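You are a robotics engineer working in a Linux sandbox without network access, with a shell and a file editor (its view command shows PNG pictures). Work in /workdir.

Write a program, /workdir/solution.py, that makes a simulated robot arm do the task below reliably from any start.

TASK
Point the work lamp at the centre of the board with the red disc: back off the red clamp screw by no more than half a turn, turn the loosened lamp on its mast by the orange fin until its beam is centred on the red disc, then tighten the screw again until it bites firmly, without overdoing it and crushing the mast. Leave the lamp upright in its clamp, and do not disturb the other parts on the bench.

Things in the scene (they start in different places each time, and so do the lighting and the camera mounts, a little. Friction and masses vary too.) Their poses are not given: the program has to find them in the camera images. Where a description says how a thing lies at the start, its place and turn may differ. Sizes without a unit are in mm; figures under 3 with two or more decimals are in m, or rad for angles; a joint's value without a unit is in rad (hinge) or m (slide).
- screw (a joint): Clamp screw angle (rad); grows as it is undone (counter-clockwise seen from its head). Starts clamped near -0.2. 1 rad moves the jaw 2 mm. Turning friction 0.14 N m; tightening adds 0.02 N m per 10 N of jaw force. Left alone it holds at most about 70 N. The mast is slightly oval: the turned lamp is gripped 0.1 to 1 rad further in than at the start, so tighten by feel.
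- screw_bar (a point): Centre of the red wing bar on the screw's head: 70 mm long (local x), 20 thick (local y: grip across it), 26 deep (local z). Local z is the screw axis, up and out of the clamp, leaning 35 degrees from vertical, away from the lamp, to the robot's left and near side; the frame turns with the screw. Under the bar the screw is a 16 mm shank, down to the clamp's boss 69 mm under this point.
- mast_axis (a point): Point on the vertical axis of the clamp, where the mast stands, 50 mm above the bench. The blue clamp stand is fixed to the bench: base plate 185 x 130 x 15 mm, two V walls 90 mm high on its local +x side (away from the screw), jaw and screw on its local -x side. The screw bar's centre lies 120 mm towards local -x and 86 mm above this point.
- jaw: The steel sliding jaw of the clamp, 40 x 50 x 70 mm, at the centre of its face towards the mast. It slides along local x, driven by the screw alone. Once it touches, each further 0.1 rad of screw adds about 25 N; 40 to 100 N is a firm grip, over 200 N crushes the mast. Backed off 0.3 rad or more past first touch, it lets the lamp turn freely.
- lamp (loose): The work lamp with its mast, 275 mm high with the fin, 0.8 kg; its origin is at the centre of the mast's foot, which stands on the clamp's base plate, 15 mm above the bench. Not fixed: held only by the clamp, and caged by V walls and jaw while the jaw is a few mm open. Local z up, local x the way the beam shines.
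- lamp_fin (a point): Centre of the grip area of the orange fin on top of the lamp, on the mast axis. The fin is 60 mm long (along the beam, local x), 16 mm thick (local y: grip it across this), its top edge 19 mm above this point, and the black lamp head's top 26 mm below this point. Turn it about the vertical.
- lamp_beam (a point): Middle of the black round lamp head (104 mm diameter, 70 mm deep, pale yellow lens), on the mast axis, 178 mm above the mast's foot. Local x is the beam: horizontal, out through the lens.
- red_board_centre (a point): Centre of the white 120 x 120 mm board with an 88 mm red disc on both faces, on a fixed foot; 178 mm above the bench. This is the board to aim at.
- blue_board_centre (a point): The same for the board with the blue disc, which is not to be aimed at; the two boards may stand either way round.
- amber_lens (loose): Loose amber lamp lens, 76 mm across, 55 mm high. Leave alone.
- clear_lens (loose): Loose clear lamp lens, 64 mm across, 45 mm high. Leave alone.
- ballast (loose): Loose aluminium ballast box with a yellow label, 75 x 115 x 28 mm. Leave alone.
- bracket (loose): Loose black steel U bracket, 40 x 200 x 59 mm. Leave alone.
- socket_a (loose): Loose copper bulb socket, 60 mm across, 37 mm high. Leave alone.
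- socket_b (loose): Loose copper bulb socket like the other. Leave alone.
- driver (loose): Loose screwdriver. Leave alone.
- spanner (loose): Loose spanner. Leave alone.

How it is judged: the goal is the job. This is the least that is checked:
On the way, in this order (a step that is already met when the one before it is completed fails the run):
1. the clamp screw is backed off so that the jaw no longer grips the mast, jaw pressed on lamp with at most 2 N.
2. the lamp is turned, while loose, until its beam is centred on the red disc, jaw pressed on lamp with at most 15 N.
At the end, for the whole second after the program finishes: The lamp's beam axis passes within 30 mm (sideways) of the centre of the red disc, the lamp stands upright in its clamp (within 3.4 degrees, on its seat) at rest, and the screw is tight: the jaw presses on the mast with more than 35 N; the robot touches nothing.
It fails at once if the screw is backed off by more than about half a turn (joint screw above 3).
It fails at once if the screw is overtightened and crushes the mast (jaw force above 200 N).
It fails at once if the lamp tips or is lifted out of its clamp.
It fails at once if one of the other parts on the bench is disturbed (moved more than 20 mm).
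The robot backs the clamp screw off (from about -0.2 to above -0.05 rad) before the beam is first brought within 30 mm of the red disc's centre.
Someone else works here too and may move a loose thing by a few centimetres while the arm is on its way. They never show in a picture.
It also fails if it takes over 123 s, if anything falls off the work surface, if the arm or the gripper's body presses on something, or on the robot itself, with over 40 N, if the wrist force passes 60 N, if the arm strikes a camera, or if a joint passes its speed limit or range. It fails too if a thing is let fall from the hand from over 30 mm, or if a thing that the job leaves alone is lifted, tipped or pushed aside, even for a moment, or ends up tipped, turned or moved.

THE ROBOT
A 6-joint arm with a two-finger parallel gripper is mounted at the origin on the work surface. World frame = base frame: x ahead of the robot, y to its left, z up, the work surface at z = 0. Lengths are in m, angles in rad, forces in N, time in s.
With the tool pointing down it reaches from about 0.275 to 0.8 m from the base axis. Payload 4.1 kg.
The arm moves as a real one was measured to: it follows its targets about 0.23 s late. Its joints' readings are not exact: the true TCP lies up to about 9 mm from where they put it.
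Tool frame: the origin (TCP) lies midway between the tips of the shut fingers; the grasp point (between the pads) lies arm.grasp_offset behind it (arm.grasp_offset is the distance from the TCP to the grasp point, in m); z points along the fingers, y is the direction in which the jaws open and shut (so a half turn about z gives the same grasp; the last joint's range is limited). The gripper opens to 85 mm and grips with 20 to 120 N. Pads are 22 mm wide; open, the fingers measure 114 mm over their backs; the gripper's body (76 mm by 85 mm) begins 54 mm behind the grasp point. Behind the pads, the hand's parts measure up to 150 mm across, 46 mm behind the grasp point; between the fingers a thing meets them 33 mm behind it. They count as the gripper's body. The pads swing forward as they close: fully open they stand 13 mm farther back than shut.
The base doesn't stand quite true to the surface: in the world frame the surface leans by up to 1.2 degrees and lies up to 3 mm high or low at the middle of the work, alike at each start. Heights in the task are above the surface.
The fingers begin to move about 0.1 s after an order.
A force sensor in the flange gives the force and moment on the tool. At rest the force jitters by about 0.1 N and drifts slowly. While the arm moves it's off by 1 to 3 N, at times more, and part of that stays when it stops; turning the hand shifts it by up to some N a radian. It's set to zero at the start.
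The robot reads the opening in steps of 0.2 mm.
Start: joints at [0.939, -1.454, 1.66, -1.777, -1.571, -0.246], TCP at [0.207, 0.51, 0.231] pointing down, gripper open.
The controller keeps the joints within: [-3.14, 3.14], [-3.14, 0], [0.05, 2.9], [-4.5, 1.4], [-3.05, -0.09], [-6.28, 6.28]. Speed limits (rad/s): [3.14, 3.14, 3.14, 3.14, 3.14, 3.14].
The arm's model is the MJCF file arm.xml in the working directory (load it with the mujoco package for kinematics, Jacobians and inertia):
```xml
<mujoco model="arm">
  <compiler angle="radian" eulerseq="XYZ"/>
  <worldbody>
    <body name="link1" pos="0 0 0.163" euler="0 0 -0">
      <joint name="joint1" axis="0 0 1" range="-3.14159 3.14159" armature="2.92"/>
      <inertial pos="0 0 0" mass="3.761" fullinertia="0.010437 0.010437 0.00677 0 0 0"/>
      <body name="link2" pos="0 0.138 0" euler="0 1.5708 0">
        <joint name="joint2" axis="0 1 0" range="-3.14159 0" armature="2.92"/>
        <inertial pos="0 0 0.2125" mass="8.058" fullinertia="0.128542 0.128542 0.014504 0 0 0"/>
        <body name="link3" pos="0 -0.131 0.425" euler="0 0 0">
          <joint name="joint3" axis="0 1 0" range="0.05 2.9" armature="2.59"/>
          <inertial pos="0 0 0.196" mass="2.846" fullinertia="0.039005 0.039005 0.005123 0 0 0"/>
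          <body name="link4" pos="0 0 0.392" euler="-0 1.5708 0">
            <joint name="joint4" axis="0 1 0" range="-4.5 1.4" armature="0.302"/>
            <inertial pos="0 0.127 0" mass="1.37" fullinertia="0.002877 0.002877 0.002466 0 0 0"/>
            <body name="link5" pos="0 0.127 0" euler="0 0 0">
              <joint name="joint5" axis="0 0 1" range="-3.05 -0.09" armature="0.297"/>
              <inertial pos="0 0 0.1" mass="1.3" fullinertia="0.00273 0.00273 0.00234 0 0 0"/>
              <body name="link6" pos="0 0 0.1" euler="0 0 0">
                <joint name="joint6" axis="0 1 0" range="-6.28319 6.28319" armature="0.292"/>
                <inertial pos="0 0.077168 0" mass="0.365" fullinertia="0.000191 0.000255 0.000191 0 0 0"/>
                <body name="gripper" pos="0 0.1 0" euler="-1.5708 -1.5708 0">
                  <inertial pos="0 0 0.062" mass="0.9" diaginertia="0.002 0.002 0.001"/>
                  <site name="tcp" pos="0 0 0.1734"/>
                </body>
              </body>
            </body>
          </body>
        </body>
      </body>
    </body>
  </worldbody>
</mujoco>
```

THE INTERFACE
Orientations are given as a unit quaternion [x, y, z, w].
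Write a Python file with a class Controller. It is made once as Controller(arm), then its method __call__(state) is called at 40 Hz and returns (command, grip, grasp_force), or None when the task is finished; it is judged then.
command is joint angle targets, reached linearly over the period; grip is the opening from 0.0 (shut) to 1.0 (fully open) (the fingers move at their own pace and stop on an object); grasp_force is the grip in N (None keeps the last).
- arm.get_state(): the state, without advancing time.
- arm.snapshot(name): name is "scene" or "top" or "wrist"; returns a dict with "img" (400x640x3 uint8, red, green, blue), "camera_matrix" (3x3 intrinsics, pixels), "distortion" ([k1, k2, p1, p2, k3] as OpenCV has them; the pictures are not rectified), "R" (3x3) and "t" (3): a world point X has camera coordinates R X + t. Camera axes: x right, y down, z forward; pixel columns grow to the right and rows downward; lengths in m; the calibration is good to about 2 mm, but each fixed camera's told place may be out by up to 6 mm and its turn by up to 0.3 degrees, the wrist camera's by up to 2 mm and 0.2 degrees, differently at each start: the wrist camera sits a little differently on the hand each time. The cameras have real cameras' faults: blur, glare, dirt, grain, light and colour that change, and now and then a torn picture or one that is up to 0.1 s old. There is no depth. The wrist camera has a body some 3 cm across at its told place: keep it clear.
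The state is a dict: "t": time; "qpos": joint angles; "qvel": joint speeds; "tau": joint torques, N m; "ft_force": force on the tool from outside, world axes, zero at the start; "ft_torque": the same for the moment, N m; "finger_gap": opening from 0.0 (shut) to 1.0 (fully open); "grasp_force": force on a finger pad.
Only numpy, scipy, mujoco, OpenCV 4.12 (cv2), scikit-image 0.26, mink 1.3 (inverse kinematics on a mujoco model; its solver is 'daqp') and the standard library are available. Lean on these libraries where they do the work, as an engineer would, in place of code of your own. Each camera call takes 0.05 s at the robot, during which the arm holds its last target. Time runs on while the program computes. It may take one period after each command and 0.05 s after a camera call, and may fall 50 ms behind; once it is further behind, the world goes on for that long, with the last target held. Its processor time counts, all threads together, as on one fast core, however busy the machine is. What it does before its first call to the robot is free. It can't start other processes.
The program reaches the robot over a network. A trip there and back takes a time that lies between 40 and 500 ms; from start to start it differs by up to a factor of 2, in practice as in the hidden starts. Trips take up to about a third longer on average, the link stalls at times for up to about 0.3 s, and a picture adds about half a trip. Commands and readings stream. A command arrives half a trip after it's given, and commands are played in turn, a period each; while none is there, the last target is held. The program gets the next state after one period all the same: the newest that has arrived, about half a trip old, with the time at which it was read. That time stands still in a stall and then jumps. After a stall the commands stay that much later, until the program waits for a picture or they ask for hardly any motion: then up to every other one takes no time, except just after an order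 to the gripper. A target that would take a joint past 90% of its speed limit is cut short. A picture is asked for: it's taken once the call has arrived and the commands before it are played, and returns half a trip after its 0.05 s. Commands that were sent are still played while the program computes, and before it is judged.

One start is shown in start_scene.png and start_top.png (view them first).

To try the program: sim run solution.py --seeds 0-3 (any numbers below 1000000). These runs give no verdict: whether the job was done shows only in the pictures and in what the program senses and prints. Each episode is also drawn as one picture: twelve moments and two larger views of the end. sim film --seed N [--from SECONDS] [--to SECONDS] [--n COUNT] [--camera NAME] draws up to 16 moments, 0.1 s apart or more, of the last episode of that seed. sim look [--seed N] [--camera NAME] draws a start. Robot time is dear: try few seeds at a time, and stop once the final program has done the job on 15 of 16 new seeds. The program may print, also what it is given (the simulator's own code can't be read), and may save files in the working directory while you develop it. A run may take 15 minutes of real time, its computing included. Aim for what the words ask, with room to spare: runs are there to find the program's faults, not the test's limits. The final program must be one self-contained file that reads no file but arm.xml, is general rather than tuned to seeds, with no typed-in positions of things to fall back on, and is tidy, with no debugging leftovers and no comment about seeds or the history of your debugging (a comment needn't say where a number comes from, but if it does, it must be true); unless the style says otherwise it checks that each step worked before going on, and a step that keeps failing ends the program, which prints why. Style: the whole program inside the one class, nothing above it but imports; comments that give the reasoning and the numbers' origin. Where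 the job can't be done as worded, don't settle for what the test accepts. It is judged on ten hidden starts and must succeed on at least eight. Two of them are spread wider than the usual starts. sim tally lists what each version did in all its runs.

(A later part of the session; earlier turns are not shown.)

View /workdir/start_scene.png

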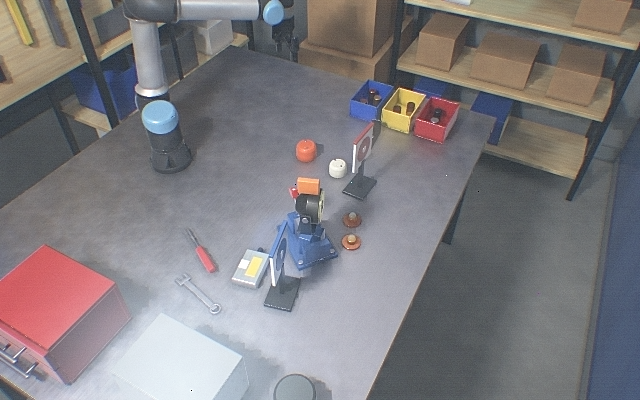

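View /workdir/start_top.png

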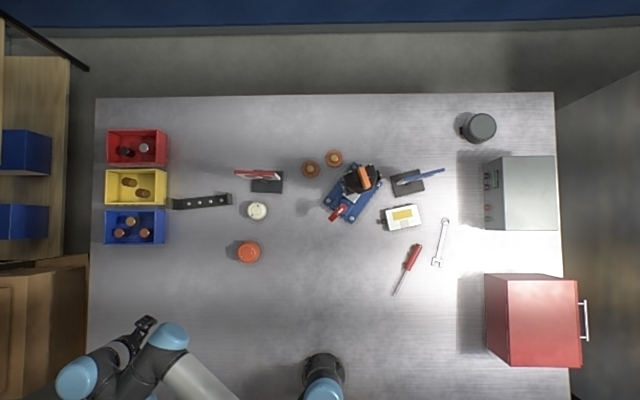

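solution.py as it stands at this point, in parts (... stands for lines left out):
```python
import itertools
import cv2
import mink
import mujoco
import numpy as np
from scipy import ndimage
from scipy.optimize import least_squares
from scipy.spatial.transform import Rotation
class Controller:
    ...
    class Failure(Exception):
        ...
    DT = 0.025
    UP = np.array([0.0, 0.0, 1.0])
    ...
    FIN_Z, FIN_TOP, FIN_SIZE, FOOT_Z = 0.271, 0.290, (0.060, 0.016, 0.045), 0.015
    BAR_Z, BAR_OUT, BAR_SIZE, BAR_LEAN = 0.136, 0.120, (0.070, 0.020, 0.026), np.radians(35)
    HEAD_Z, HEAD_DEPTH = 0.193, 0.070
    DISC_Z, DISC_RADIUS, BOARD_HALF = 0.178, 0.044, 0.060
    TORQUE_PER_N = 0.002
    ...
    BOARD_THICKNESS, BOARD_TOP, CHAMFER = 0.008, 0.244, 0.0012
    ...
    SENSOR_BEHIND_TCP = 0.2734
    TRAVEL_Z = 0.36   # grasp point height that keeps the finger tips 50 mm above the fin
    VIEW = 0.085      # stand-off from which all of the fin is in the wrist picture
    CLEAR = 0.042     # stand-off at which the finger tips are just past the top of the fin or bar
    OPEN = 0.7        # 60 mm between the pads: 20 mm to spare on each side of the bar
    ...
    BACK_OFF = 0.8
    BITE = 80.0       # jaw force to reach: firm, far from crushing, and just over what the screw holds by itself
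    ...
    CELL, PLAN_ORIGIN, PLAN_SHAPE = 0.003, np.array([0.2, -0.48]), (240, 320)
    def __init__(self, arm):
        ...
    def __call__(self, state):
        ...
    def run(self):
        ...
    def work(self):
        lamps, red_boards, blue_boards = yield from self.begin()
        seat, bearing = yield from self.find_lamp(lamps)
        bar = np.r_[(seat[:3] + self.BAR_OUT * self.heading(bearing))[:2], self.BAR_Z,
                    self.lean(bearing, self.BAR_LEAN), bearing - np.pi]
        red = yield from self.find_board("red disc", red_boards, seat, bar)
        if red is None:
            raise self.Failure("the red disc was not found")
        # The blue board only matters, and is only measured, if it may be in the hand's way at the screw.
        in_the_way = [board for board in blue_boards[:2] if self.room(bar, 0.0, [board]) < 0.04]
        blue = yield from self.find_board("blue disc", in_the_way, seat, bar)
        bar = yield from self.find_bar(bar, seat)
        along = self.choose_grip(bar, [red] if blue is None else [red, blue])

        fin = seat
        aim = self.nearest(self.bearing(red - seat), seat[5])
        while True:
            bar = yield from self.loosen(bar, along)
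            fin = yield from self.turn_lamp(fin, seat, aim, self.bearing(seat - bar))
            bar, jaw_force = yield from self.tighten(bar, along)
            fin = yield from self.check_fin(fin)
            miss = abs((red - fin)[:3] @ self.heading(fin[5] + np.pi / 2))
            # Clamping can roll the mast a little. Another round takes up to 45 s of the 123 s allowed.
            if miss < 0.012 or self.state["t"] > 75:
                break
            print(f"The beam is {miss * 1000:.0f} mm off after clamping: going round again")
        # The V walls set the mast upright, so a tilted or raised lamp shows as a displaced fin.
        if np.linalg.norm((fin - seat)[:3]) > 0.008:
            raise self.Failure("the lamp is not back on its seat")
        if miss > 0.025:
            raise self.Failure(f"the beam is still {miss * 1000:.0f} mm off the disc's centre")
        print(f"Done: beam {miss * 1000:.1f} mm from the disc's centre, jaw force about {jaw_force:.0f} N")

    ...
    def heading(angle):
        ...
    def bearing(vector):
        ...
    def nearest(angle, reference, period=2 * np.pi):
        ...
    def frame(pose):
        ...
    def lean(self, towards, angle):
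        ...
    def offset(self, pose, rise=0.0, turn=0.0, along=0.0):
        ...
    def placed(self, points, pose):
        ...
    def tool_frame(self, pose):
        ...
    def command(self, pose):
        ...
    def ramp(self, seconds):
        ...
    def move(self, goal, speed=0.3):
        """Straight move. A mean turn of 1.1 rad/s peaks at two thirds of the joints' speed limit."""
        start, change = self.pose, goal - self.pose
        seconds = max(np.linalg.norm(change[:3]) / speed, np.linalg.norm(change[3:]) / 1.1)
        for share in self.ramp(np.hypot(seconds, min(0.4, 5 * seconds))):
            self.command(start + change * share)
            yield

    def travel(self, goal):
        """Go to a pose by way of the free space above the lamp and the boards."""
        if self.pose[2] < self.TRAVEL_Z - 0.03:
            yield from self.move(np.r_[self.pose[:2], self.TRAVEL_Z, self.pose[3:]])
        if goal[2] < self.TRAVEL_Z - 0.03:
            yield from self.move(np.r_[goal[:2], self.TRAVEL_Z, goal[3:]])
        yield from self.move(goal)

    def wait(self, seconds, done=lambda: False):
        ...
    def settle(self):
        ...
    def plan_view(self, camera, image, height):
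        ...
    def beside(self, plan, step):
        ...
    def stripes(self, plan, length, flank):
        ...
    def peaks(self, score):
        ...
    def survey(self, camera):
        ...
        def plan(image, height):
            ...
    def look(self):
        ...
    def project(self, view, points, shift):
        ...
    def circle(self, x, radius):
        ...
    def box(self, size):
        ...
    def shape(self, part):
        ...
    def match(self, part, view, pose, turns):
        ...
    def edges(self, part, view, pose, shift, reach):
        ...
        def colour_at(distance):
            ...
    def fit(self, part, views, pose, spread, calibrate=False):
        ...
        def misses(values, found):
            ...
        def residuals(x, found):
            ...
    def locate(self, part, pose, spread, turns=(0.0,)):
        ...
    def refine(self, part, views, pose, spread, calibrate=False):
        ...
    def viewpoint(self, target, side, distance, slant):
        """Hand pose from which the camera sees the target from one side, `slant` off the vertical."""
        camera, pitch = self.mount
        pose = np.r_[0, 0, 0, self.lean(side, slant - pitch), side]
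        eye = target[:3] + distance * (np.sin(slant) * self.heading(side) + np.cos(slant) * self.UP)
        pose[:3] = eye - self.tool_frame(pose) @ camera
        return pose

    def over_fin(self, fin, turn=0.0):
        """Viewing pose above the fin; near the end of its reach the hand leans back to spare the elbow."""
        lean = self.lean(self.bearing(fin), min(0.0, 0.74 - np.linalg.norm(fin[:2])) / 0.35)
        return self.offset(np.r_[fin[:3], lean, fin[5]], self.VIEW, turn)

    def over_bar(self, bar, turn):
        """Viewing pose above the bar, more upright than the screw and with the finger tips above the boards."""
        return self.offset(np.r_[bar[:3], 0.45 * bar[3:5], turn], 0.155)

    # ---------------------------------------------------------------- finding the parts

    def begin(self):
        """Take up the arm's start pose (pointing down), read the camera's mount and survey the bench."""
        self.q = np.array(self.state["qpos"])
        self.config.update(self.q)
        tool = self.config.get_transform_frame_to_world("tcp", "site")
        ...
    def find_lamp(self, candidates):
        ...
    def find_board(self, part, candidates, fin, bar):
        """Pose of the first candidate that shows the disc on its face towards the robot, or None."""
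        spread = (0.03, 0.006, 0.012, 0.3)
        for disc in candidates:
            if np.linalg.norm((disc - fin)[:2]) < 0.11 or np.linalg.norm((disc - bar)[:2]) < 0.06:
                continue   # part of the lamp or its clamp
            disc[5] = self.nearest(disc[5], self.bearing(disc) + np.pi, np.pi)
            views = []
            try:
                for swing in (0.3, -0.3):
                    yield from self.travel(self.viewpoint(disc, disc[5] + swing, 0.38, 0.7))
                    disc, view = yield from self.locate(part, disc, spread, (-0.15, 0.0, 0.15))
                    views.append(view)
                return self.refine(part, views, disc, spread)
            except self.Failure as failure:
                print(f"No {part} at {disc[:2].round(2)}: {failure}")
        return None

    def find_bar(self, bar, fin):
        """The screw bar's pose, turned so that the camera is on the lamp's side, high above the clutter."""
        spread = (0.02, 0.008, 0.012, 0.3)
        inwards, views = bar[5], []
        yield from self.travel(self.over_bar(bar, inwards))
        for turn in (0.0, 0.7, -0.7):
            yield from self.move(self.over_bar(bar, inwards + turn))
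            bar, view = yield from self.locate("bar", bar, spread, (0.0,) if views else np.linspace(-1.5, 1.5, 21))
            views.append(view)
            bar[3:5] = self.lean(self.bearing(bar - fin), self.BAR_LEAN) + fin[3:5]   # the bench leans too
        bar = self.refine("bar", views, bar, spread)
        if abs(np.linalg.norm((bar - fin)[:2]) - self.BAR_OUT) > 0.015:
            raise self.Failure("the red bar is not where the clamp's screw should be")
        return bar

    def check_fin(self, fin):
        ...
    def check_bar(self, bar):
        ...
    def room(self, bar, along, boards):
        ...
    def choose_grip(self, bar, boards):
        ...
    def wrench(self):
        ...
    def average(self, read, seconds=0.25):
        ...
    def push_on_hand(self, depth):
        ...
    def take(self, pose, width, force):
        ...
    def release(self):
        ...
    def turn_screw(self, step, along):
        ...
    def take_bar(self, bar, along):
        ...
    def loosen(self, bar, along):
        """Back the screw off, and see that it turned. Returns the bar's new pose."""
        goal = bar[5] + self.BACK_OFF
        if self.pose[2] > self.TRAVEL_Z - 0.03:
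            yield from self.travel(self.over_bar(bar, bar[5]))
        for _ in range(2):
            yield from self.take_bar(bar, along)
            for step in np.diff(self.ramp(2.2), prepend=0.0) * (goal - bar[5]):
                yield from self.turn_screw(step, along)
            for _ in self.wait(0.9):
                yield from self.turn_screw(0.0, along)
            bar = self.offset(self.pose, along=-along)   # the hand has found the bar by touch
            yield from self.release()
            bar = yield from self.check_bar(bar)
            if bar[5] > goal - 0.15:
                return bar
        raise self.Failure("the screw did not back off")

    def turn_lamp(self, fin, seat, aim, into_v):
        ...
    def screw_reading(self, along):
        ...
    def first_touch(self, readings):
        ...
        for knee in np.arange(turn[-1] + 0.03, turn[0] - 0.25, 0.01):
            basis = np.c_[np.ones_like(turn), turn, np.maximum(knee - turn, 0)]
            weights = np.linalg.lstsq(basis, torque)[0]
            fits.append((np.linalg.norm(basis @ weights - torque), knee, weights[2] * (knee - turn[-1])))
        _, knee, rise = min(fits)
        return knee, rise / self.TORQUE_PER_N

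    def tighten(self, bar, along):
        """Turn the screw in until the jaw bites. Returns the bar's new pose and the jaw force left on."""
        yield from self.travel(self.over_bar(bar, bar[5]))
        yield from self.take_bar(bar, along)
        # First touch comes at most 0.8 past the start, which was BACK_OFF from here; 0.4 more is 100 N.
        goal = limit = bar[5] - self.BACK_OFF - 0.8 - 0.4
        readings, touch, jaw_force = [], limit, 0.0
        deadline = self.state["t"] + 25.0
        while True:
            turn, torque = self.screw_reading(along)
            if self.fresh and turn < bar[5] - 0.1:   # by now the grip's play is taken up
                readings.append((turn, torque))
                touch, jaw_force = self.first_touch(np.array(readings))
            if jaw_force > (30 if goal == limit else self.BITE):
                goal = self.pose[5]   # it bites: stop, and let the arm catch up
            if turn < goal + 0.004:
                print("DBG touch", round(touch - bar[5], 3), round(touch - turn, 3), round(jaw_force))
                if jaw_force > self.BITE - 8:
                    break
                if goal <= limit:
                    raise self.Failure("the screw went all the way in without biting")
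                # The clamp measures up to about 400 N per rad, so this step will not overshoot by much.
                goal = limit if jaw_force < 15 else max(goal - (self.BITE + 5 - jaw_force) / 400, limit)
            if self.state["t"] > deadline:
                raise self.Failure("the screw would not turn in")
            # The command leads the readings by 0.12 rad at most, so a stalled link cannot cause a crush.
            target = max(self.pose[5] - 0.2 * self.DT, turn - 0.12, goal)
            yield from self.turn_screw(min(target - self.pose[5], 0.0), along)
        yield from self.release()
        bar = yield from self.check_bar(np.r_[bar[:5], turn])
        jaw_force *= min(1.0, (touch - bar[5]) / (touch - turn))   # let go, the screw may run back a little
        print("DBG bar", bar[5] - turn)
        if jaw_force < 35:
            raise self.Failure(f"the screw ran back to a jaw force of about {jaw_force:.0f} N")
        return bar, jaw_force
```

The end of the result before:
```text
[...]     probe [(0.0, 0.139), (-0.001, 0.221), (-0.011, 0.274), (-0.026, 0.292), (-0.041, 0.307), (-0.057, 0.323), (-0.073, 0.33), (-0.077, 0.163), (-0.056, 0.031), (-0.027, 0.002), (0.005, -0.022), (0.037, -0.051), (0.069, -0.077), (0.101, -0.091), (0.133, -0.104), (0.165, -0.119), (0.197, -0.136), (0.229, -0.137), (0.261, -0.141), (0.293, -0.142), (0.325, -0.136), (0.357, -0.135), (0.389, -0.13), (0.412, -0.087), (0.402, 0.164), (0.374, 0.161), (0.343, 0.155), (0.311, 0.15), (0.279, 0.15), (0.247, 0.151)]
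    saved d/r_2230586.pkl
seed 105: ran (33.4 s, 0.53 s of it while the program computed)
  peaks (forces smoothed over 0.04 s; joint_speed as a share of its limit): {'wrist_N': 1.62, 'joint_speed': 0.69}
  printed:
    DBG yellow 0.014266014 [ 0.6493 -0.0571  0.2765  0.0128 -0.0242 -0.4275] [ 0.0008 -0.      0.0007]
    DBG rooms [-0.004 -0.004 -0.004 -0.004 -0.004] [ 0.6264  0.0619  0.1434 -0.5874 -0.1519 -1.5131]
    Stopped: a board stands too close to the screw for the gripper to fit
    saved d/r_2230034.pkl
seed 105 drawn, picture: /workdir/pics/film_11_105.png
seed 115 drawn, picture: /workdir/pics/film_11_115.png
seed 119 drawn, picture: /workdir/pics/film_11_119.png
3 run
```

```bash
cd /workdir; python - <<'E'
s=open('solution.py').read()
def rep(a,b):
    global s
    assert a in s,a
    s=s.replace(a,b)
rep('''        fin = seat
''','''        # First touch comes at most 0.8 past the screw's start, and 0.4 more would be 100 N.
        limit = bar[5] - 0.8 - 0.4
        fin = seat
''')
rep('''        while True:
            bar = yield from self.loosen''','''        while True:
            started = self.state["t"]
            bar = yield from self.loosen''')
rep("self.tighten(bar, along)\n","self.tighten(bar, along, limit)\n")
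rep('''            # Clamping can roll the mast a little. Another round takes up to 45 s of the 123 s allowed.
            if miss < 0.012 or self.state["t"] > 75:
''','''            # Clamping can roll the mast a little. Go round again if that fits in the 123 s allowed.
            if miss < 0.012 or 2 * self.state["t"] - started > 120:
''')
rep("def tighten(self, bar, along):","def tighten(self, bar, along, limit):")
rep('''        # First touch comes at most 0.8 past the start, which was BACK_OFF from here; 0.4 more is 100 N.
        goal = limit = bar[5] - self.BACK_OFF - 0.8 - 0.4
        readings, touch, jaw_force = [], limit, 0.0
''','''        readings, goal, touch, jaw_force = [], limit, limit, 0.0
''')
rep('''        if self.pose[2] > self.TRAVEL_Z - 0.03:
            yield from self.travel(self.over_bar(bar, bar[5]))
''','''        yield from self.travel(self.over_bar(bar, bar[5]))
''')
rep('''        """Go to a pose by way of the free space above the lamp and the boards."""
        if self.pose[2] < self.TRAVEL_Z - 0.03:
            yield from self.move(np.r_[self.pose[:2], self.TRAVEL_Z, self.pose[3:]])
        if goal[2] < self.TRAVEL_Z - 0.03:
            yield from self.move(np.r_[goal[:2], self.TRAVEL_Z, goal[3:]])
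''','''        """Go to a viewing pose; unless it is close by, through the free space above the lamp and the boards."""
        if np.linalg.norm((goal - self.pose)[:2]) > 0.04:
            if self.pose[2] < self.TRAVEL_Z - 0.02:
                yield from self.move(np.r_[self.pose[:2], self.TRAVEL_Z, self.pose[3:]])
            if goal[2] < self.TRAVEL_Z - 0.02:
                yield from self.move(np.r_[goal[:2], self.TRAVEL_Z, goal[3:]])
''')
rep('''        yield from self.travel(self.over_bar(bar, inwards))
        for turn in (0.0, 0.7, -0.7):
            yield from self.move(self.over_bar(bar, inwards + turn))
''','''        for turn in (0.0, 0.7, -0.7):
            yield from self.travel(self.over_bar(bar, inwards + turn))
''')
rep('''"""Straight move. A mean turn of 1.1 rad/s peaks at two thirds of the joints' speed limit."""''','''"""Straight move, slowed wherever a joint would pass 2.4 rad/s (three quarters of its limit)."""''')
rep('''            self.command(start + change * share)
            yield
''','''            before = self.q
            self.command(start + change * share)
            periods = int(np.abs(self.q - before).max() / (2.4 * self.DT)) + 1
            for self.q in np.linspace(before, self.q, periods + 1)[1:]:
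                yield
''')
rep('''            for self.q in np.linspace(before, self.q, periods + 1)[1:]:
                yield
''','''            for q in np.linspace(before, self.q, periods + 1)[1:]:
                self.q = q
                yield
''')
open('solution.py','w').write(s)
E
cat > kin.py <<'E'
import numpy as np,mujoco,itertools
from solution import Controller
class A: grasp_offset=.0187
m=mujoco.MjModel.from_xml_path('arm.xml'); d=mujoco.MjData(m)
def seg(a,b): return np.linspace(a,b,12)
def gaps(q):
    d.qpos[:]=q; mujoco.mj_kinematics(m,d); X=d.xpos; R=d.xmat.reshape(-1,3,3)
    up=seg(X[2],X[2]+R[2]@[0,0,.425]); base=seg([0,0,0],[0,0,.2]); fore=seg(X[3],X[4])
    wr=np.vstack([seg(X[5],X[6]),seg(X[6],X[7]),seg(X[4],X[5])]); hand=np.vstack([seg(X[7],d.site_xpos[0]),[d.site_xpos[0]+d.site_xmat[0].reshape(3,3)@[.082,0,-.143]]])
    D=lambda a,b:np.linalg.norm(a[:,None]-b,axis=2).min()
    return min(D(up,wr)-.1,D(base,wr)-.12,D(up,hand)-.12,D(base,hand)-.14,D(fore,hand)-.09)
for (x,y),az,(bx,by) in itertools.product([(.40,0),(.42,-.2),(.42,.2),(.45,0),(.77,.0),(.76,-.2)],(90,165,175),[(.52,.15),(.8,-.38)]):
    c=Controller(A()); c.q=np.array([0.939,-1.454,1.66,-1.777,-1.571,-0.246]); c.pose=np.array([.207,.51,.25,0,0,1.185]); c.mount=(np.array([.082,-.009,-.1246]),.325)
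    az=np.radians(az); fin=np.array([x,y,.275,0,0,.3]); bar=np.r_[(fin[:3]+.12*c.heading(az))[:2],.14,c.lean(az,.61),az-np.pi-.15]; disc=np.array([bx,by,.18,0,0,3.6])
    P=[c.over_fin(fin),c.over_fin(fin,np.pi),c.viewpoint(fin,.3+np.pi,.28,.7),c.viewpoint(disc,3.9,.38,.7),c.viewpoint(disc,3.3,.38,.7),c.over_bar(bar,bar[5])]
    Q=[]
    try:
        for p in P:
            for _ in c.travel(p): Q.append(c.q)
        for p in (bar,c.offset(bar,turn=.8),c.offset(bar,turn=-1.2),c.over_bar(bar,bar[5])):
            for _ in c.move(p): Q.append(c.q)
        for _ in c.travel(c.over_fin(fin)): Q.append(c.q)
        for _ in c.move(c.offset(fin,.046)): Q.append(c.q)
        e=''
    except c.Failure as f: e=str(f)
    Q=np.array(Q); print(x,y,round(np.degrees(az)),bx,'gap %.3f'%min(gaps(q) for q in Q[::5]),'v %.2f'%(np.abs(np.diff(Q,axis=0)).max()*40),Q.min(0).round(1),Q.max(0).round(1),e)
E
python kin.py; cat >> clr.py <<'E'
for k in (3,4,5):
    r=sorted(rows,key=lambda r:r[k]); print([(x[1][5:8],np.round(x[3:],2).tolist()) for x in r[:3]+r[-3:]])
E
sed -i 's/lamps,boards=c.survey(dict(cam,img=im\[...,::-1\])); _,blue=.*/lamps,boards,blue=c.survey(dict(cam,img=im[...,::-1]))/' clr.py; python clr.py
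```

View /workdir/m2.png

```text
0.4 0 90 0.52 gap -0.001 v 2.38 [-0.7 -2.2  1.4 -2.  -2.1 -4.2] [ 0.9 -1.5  2.1 -1.4 -1.2  3.3] 
0.4 0 90 0.8 gap 0.066 v 2.33 [-0.8 -2.2  0.1 -1.8 -1.6 -4.7] [ 0.9 -0.6  1.9 -1.  -1.2 -0.2] the hand cannot reach [ 0.686 -0.435  0.386]
0.4 0 165 0.52 gap -0.027 v 2.37 [-0.7 -2.7  1.4 -2.3 -1.6 -4.2] [ 0.9 -1.5  2.8 -1.4 -1.2  1.1] 
0.4 0 165 0.8 gap 0.066 v 2.33 [-0.8 -2.2  0.1 -1.8 -1.6 -4.7] [ 0.9 -0.6  1.9 -1.  -1.2 -0.2] the hand cannot reach [ 0.686 -0.435  0.386]
0.4 0 175 0.52 gap -0.002 v 2.37 [-1.2 -3.1  1.4 -1.8 -1.6 -4.2] [ 0.9 -1.5  2.7 -1.3 -1.   0.3] 
0.4 0 175 0.8 gap 0.066 v 2.33 [-0.8 -2.2  0.1 -1.8 -1.6 -4.7] [ 0.9 -0.6  1.9 -1.  -1.2 -0.2] the hand cannot reach [ 0.686 -0.435  0.386]
0.42 -0.2 90 0.52 gap -0.004 v 2.39 [-1.1 -2.   1.4 -2.4 -2.2 -4.5] [ 0.9 -1.5  2.3 -1.4 -1.2  2.7] 
0.42 -0.2 90 0.8 gap 0.063 v 2.38 [-1.1 -2.   0.2 -1.8 -1.6 -4.7] [ 0.9 -0.7  1.8 -1.1 -1.2 -0.2] the hand cannot reach [ 0.679 -0.439  0.386]
0.42 -0.2 165 0.52 gap 0.016 v 2.37 [-1.4 -2.4  1.4 -2.3 -1.6 -4.5] [ 0.9 -1.5  2.7 -1.4 -1.   0.3] 
0.42 -0.2 165 0.8 gap 0.063 v 2.38 [-1.1 -2.   0.2 -1.8 -1.6 -4.7] [ 0.9 -0.7  1.8 -1.1 -1.2 -0.2] the hand cannot reach [ 0.679 -0.439  0.386]
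0.42 -0.2 175 0.52 gap 0.045 v 2.37 [-1.5 -2.3  1.4 -2.1 -1.6 -4.5] [ 0.9 -1.5  2.7 -1.4 -1.   0. ] 
0.42 -0.2 175 0.8 gap 0.063 v 2.38 [-1.1 -2.   0.2 -1.8 -1.6 -4.7] [ 0.9 -0.7  1.8 -1.1 -1.2 -0.2] the hand cannot reach [ 0.679 -0.439  0.386]
0.42 0.2 90 0.52 gap 0.009 v 2.40 [-0.4 -2.   1.2 -1.8 -2.1 -4.2] [ 0.9 -1.2  1.9 -1.3 -1.2  3.6] 
0.42 0.2 90 0.8 gap 0.085 v 2.28 [-0.8 -2.   0.1 -1.8 -1.6 -4.7] [ 0.9 -0.6  1.9 -1.  -1.2 -0.1] the hand cannot reach [ 0.69  -0.43   0.386]
0.42 0.2 165 0.52 gap 0.016 v 2.39 [-0.4 -2.1  1.4 -2.8 -2.  -4.2] [ 0.9 -1.5  2.5 -1.5 -1.2  2.1] 
0.42 0.2 165 0.8 gap 0.085 v 2.28 [-0.8 -2.   0.1 -1.8 -1.6 -4.7] [ 0.9 -0.6  1.9 -1.  -1.2 -0.1] the hand cannot reach [ 0.69  -0.43   0.386]
0.42 0.2 175 0.52 gap 0.040 v 2.37 [-0.4 -2.1  1.4 -2.9 -1.9 -4.2] [ 0.9 -1.5  2.6 -1.5 -1.2  1.8] 
0.42 0.2 175 0.8 gap 0.085 v 2.28 [-0.8 -2.   0.1 -1.8 -1.6 -4.7] [ 0.9 -0.6  1.9 -1.  -1.2 -0.1] the hand cannot reach [ 0.69  -0.43   0.386]
0.45 0 90 0.52 gap -0.002 v 2.37 [-0.6 -2.1  1.4 -2.  -2.2 -4.2] [ 0.9 -1.4  2.  -1.5 -1.2  3.3] 
0.45 0 90 0.8 gap 0.067 v 2.31 [-0.8 -2.1  0.1 -1.8 -1.6 -4.7] [ 0.9 -0.7  1.9 -1.  -1.2 -0.2] the hand cannot reach [ 0.686 -0.432  0.386]
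0.45 0 165 0.52 gap -0.003 v 2.37 [-0.6 -2.4  1.4 -2.7 -1.6 -4.2] [ 0.9 -1.5  2.8 -1.5 -1.2  1.3] 
0.45 0 165 0.8 gap 0.067 v 2.31 [-0.8 -2.1  0.1 -1.8 -1.6 -4.7] [ 0.9 -0.7  1.9 -1.  -1.2 -0.2] the hand cannot reach [ 0.686 -0.432  0.386]
0.45 0 175 0.52 gap -0.012 v 2.37 [-0.7 -2.5  1.4 -2.5 -1.6 -4.2] [ 0.9 -1.5  2.8 -1.5 -1.2  0.8] 
0.45 0 175 0.8 gap 0.067 v 2.31 [-0.8 -2.1  0.1 -1.8 -1.6 -4.7] [ 0.9 -0.7  1.9 -1.  -1.2 -0.2] the hand cannot reach [ 0.686 -0.432  0.386]
0.77 0.0 90 0.52 gap 0.047 v 2.37 [-0.4 -2.   0.1 -1.8 -1.8 -4.2] [ 0.9 -0.6  1.9 -1.  -1.2  1.8] the hand cannot reach [0.765 0.162 0.36 ]
0.77 0.0 90 0.8 gap 0.072 v 2.32 [-0.8 -1.6  0.1 -1.8 -1.6 -4.6] [ 0.9 -0.7  1.7 -1.1 -1.2 -0.2] the hand cannot reach [ 0.705 -0.41   0.387]
0.77 0.0 165 0.52 gap 0.072 v 2.38 [-0.4 -2.   0.6 -2.9 -1.6 -4.2] [ 0.9 -0.9  2.  -1.3 -1.2  1.5] 
0.77 0.0 165 0.8 gap 0.072 v 2.32 [-0.8 -1.6  0.1 -1.8 -1.6 -4.6] [ 0.9 -0.7  1.7 -1.1 -1.2 -0.2] the hand cannot reach [ 0.705 -0.41   0.387]
0.77 0.0 175 0.52 gap 0.072 v 2.39 [-0.4 -2.   0.6 -3.  -1.6 -4.2] [ 0.9 -0.9  2.  -1.3 -1.2  1.2] 
0.77 0.0 175 0.8 gap 0.072 v 2.32 [-0.8 -1.6  0.1 -1.8 -1.6 -4.6] [ 0.9 -0.7  1.7 -1.1 -1.2 -0.2] the hand cannot reach [ 0.705 -0.41   0.387]
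0.76 -0.2 90 0.52 gap -0.005 v 2.37 [-0.6 -2.   0.5 -2.  -2.2 -4.2] [ 0.9 -0.8  1.9 -1.3 -1.2  2.8] 
0.76 -0.2 90 0.8 gap 0.067 v 2.30 [-0.8 -1.7  0.1 -1.8 -1.6 -4.6] [ 0.9 -0.7  1.7 -1.1 -1.2 -0.2] the hand cannot reach [ 0.704 -0.418  0.388]
0.76 -0.2 165 0.52 gap 0.067 v 2.37 [-0.6 -2.   0.5 -2.9 -1.6 -4.2] [ 0.9 -0.8  2.  -1.3 -1.2  1.1] 
0.76 -0.2 165 0.8 gap 0.067 v 2.30 [-0.8 -1.7  0.1 -1.8 -1.6 -4.6] [ 0.9 -0.7  1.7 -1.1 -1.2 -0.2] the hand cannot reach [ 0.704 -0.418  0.388]
0.76 -0.2 175 0.52 gap 0.067 v 2.37 [-0.6 -2.   0.5 -2.9 -1.6 -4.2] [ 0.9 -0.8  2.  -1.3 -1.2  0.9] 
0.76 -0.2 175 0.8 gap 0.067 v 2.30 [-0.8 -1.7  0.1 -1.8 -1.6 -4.6] [ 0.9 -0.7  1.7 -1.1 -1.2 -0.2] the hand cannot reach [ 0.704 -0.418  0.388]
[ 4.49490823e-01  9.40000000e+01  1.48946299e-01 -1.56447736e+02] [  0.73141848 158.           0.47678297 101.57518882]
[('169', [0.45, 114.0, 0.36, -63.65]), ('161', [0.45, 114.0, 0.36, 55.91]), ('202', [0.47, 118.0, 0.29, 54.19]), ('101', [0.72, 126.0, 0.27, 81.6]), ('107', [0.72, 142.0, 0.35, -97.99]), ('125', [0.73, 122.0, 0.24, -105.45])]
[('201', [0.62, 94.0, 0.16, -86.82]), ('145', [0.51, 94.0, 0.22, -16.16]), ('105', [0.66, 98.0, 0.23, -100.3]), ('129', [0.52, 158.0, 0.19, 58.09]), ('124', [0.63, 158.0, 0.2, 65.7]), ('135', [0.57, 158.0, 0.31, 83.96])]
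[('175', [0.62, 126.0, 0.15, 34.33]), ('138', [0.61, 146.0, 0.16, 87.84]), ('155', [0.66, 146.0, 0.16, -104.04]), ('104', [0.66, 118.0, 0.45, -78.84]), ('186', [0.66, 122.0, 0.46, -93.37]), ('178', [0.54, 130.0, 0.48, 74.3])]
```

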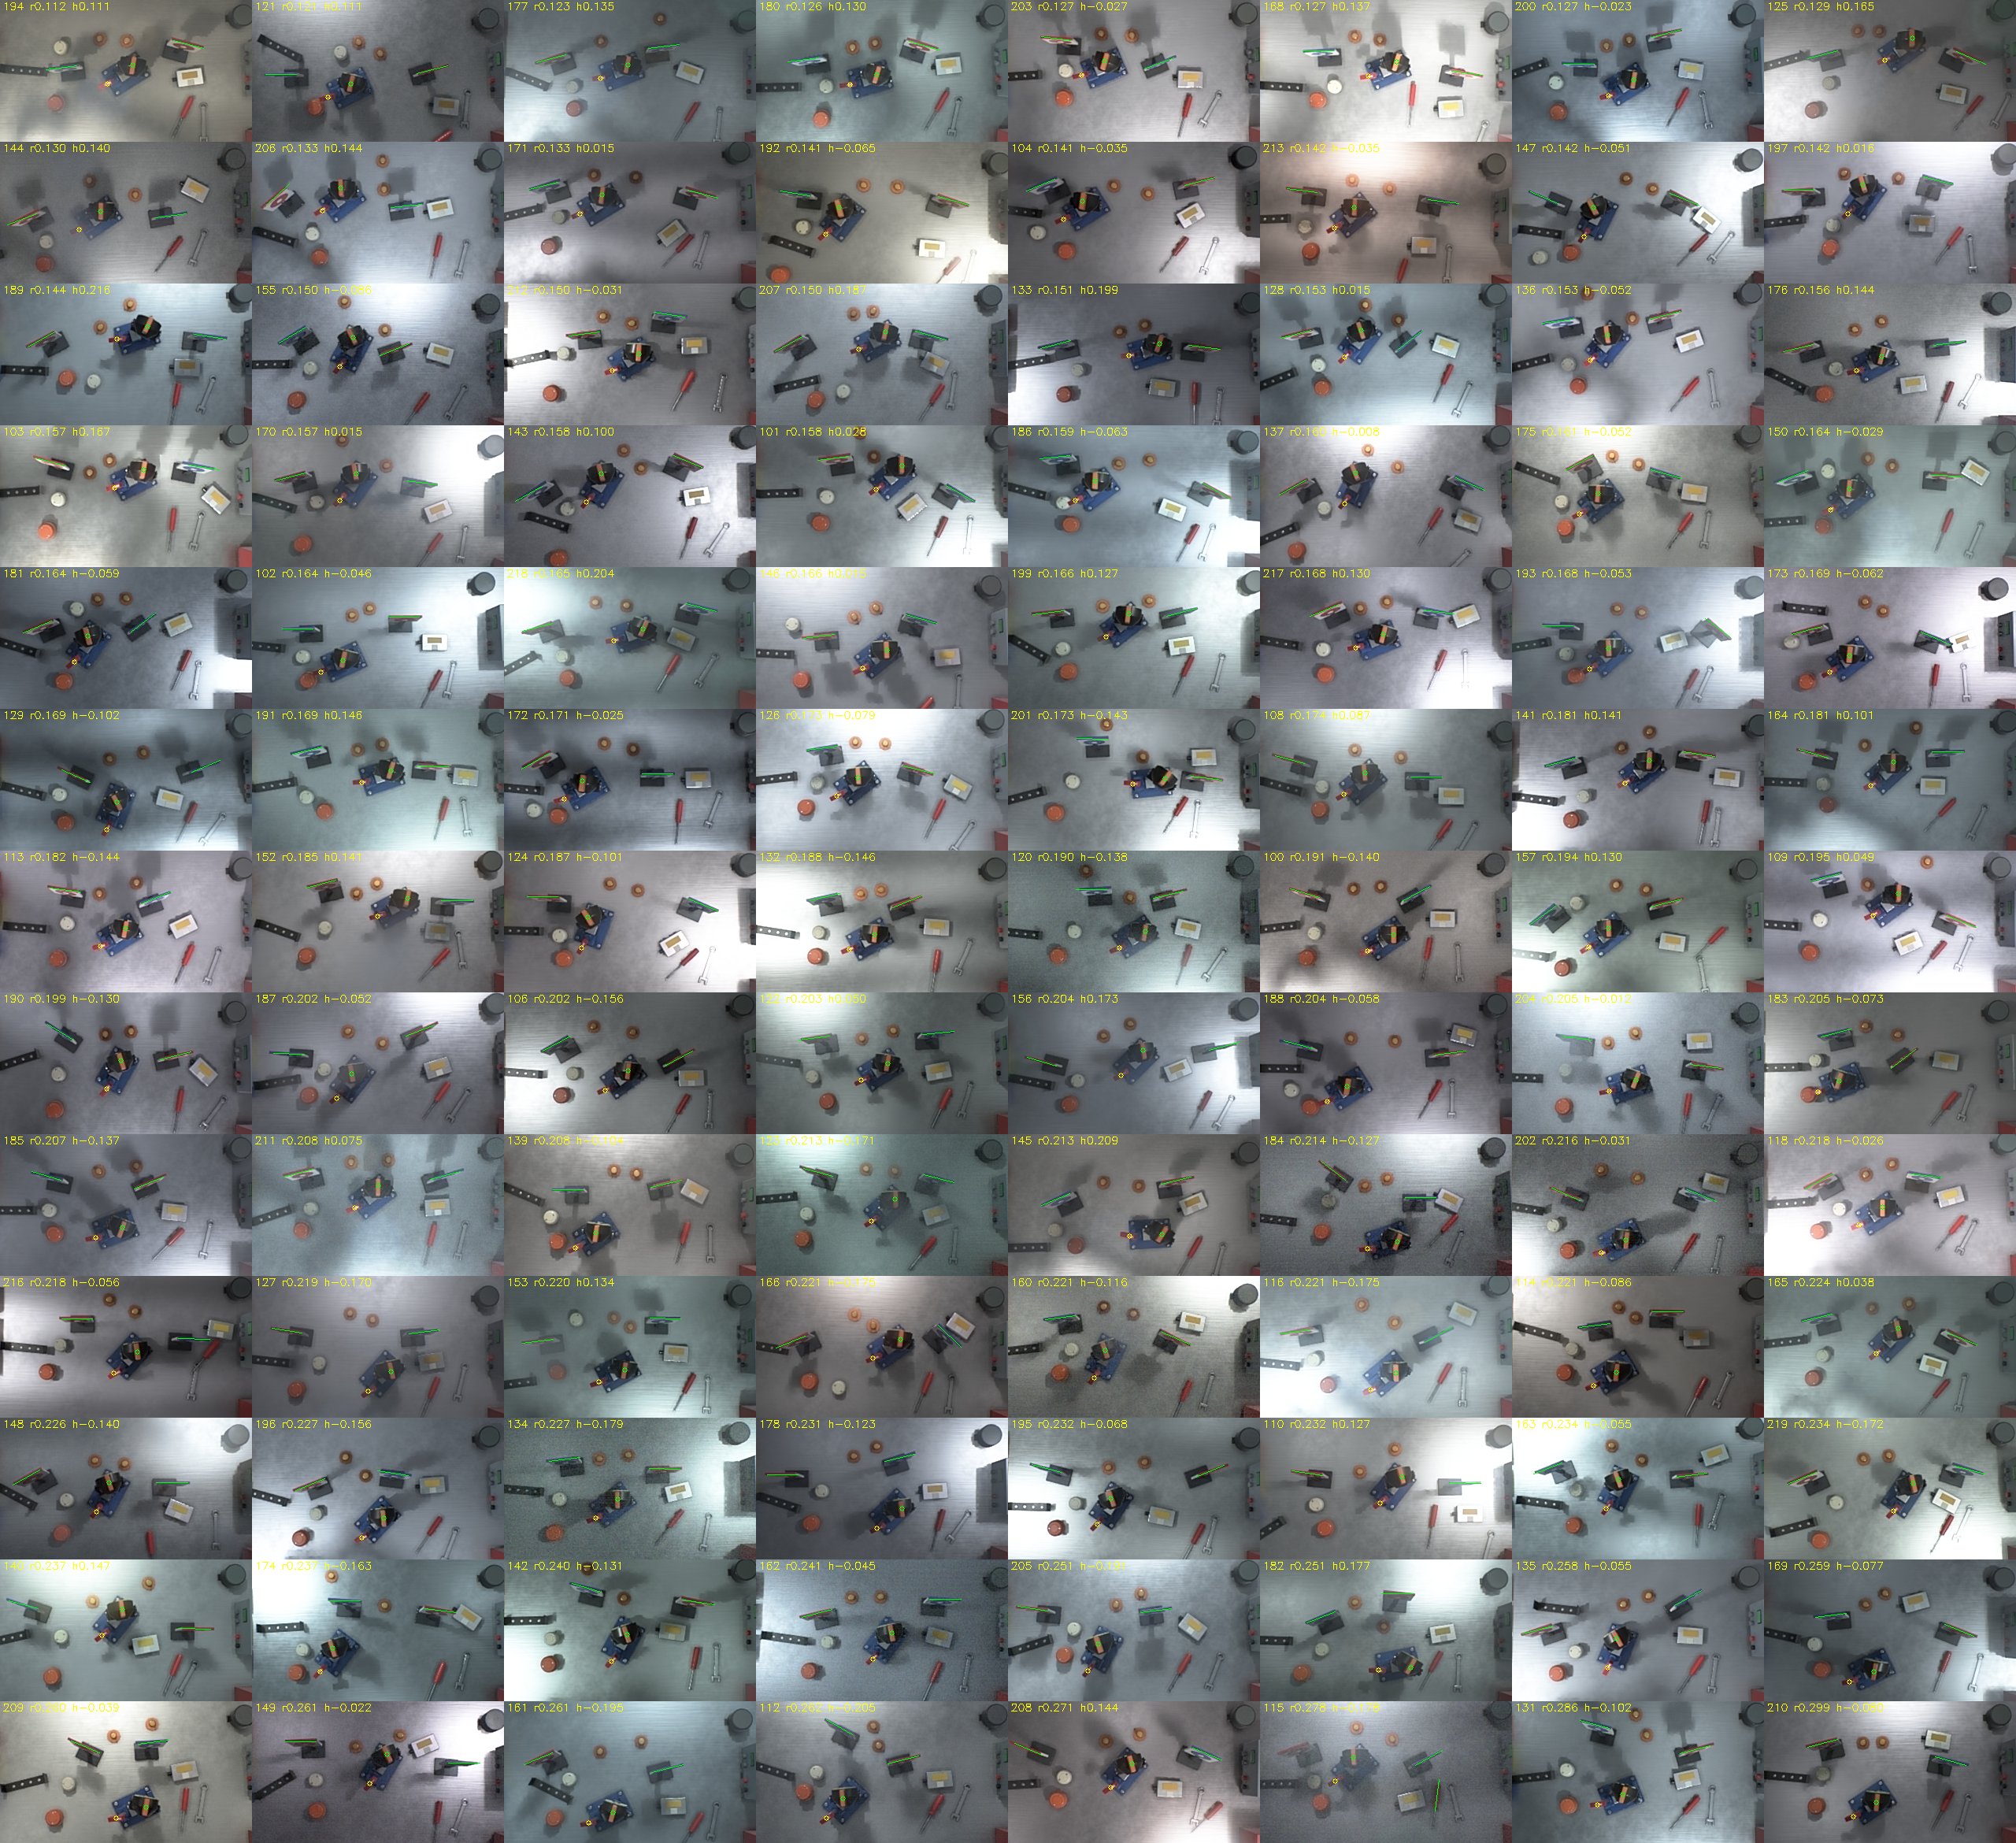

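```bash
cd /workdir; python - <<'E'
s=open('solution.py').read()
def rep(a,b):
    global s
    assert a in s,a
    s=s.replace(a,b)
rep('''            disc[5] = self.nearest(disc[5], self.bearing(disc) + np.pi, np.pi)
''','''            home = self.bearing(disc) + np.pi
            disc[5] = self.nearest(disc[5], home, np.pi)
            side = np.clip(home, disc[5] - 0.5, disc[5] + 0.5)   # near the face's normal, yet within reach
''')
rep("for swing in (0.3, -0.3):","for swing in (0.25, -0.25):")
rep("self.viewpoint(disc, disc[5] + swing, 0.38, 0.7)","self.viewpoint(disc, side + swing, 0.37, 0.75)")
a=s.index("    def over_fin"); b=s.index("    # ---------------------------------------------------------------- finding")
s=s[:a]+'''    def lean_back(self, pose):
        """Near the end of the arm's reach, the lean that keeps the wrist (0.35 above a part) in range."""
        return self.lean(self.bearing(pose), min(0.0, 0.74 - np.linalg.norm(pose[:2])) / 0.35)

    def over_fin(self, fin, turn=0.0):
        """Viewing pose above the fin."""
        return self.offset(np.r_[fin[:3], self.lean_back(fin), fin[5]], self.VIEW, turn)

    def over_bar(self, bar, turn):
        """Viewing pose above the bar, more upright than the screw and with the finger tips above the boards."""
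        return self.offset(np.r_[bar[:3], 0.45 * bar[3:5] + self.lean_back(bar), turn], 0.155)

'''+s[b:]
open('solution.py','w').write(s)
s=open('kin.py').read()
rep("return min(D(up,wr)-.1,D(base,wr)-.12,D(up,hand)-.12,D(base,hand)-.14,D(fore,hand)-.09)","return [D(up,wr),D(base,wr),D(up,hand),D(base,hand),D(fore,hand[:-1]),D(fore,hand[-1:])]")
rep("'gap %.3f'%min(gaps(q) for q in Q[::5])","np.min([gaps(q) for q in Q[::5]],0).round(3)")
rep("c.viewpoint(disc,3.9,.38,.7),c.viewpoint(disc,3.3,.38,.7)","c.viewpoint(disc,3.35,.37,.75),c.viewpoint(disc,2.85,.37,.75)")
rep(",Q.min(0).round(1),Q.max(0).round(1)",",Q[:,2].min().round(2)")
open('kin.py','w').write(s)
E
python kin.py
```

```text
0.4 0 90 0.52 [0.344 0.401 0.355 0.366 0.149 0.088] v 2.38 1.4 
0.4 0 90 0.8 [0.344 0.401 0.355 0.369 0.149 0.088] v 2.39 0.93 
0.4 0 165 0.52 [0.12  0.093 0.175 0.216 0.175 0.156] v 2.28 1.4 
0.4 0 165 0.8 [0.12  0.093 0.175 0.216 0.19  0.156] v 2.10 0.93 
0.4 0 175 0.52 [0.127 0.135 0.118 0.205 0.175 0.156] v 2.28 1.4 
0.4 0 175 0.8 [0.127 0.135 0.118 0.205 0.19  0.156] v 2.03 0.93 
0.42 -0.2 90 0.52 [0.303 0.334 0.355 0.345 0.148 0.086] v 2.39 1.4 
0.42 -0.2 90 0.8 [0.303 0.334 0.355 0.345 0.148 0.086] v 2.39 0.93 
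0.42 -0.2 165 0.52 [0.157 0.136 0.218 0.271 0.175 0.153] v 2.28 1.4 
0.42 -0.2 165 0.8 [0.157 0.136 0.218 0.271 0.19  0.153] v 2.03 0.93 
0.42 -0.2 175 0.52 [0.18  0.165 0.233 0.287 0.175 0.153] v 2.28 1.4 
0.42 -0.2 175 0.8 [0.18  0.165 0.233 0.287 0.19  0.153] v 2.03 0.93 
0.42 0.2 90 0.52 [0.357 0.41  0.367 0.384 0.156 0.099] v 2.40 1.23 
0.42 0.2 90 0.8 [0.373 0.447 0.38  0.408 0.156 0.099] v 2.40 0.93 
0.42 0.2 165 0.52 [0.22  0.221 0.321 0.289 0.159 0.106] v 2.39 1.4 
0.42 0.2 165 0.8 [0.22  0.221 0.321 0.289 0.159 0.106] v 2.39 0.93 
0.42 0.2 175 0.52 [0.186 0.18  0.306 0.278 0.169 0.131] v 2.29 1.4 
0.42 0.2 175 0.8 [0.186 0.18  0.306 0.278 0.169 0.131] v 2.38 0.93 
0.45 0 90 0.52 [0.357 0.41  0.366 0.383 0.149 0.088] v 2.37 1.4 
0.45 0 90 0.8 [0.363 0.44  0.383 0.402 0.149 0.088] v 2.40 0.93 
0.45 0 165 0.52 [0.138 0.117 0.236 0.263 0.175 0.157] v 2.31 1.4 
0.45 0 165 0.8 [0.138 0.117 0.236 0.263 0.19  0.157] v 2.31 0.93 
0.45 0 175 0.52 [0.132 0.108 0.207 0.252 0.175 0.157] v 2.28 1.4 
0.45 0 175 0.8 [0.132 0.108 0.207 0.252 0.19  0.157] v 2.12 0.93 
0.77 0.0 90 0.52 [0.357 0.41  0.367 0.384 0.148 0.086] v 2.28 0.61 
0.77 0.0 90 0.8 [0.391 0.53  0.41  0.536 0.148 0.086] v 2.40 0.61 
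0.77 0.0 165 0.52 [0.354 0.41  0.367 0.384 0.175 0.162] v 2.38 0.63 
0.77 0.0 165 0.8 [0.354 0.428 0.41  0.536 0.185 0.162] v 2.38 0.63 
0.77 0.0 175 0.52 [0.348 0.41  0.367 0.384 0.175 0.162] v 2.39 0.63 
0.77 0.0 175 0.8 [0.348 0.416 0.41  0.536 0.189 0.162] v 2.39 0.63 
0.76 -0.2 90 0.52 [0.357 0.41  0.367 0.384 0.147 0.086] v 2.28 0.51 
0.76 -0.2 90 0.8 [0.391 0.53  0.417 0.496 0.147 0.085] v 2.27 0.51 
0.76 -0.2 165 0.52 [0.355 0.41  0.367 0.384 0.175 0.157] v 2.36 0.51 
0.76 -0.2 165 0.8 [0.355 0.43  0.417 0.496 0.188 0.157] v 2.36 0.51 
0.76 -0.2 175 0.52 [0.357 0.41  0.367 0.384 0.175 0.157] v 2.36 0.51 
0.76 -0.2 175 0.8 [0.357 0.434 0.417 0.496 0.188 0.157] v 2.36 0.51
```

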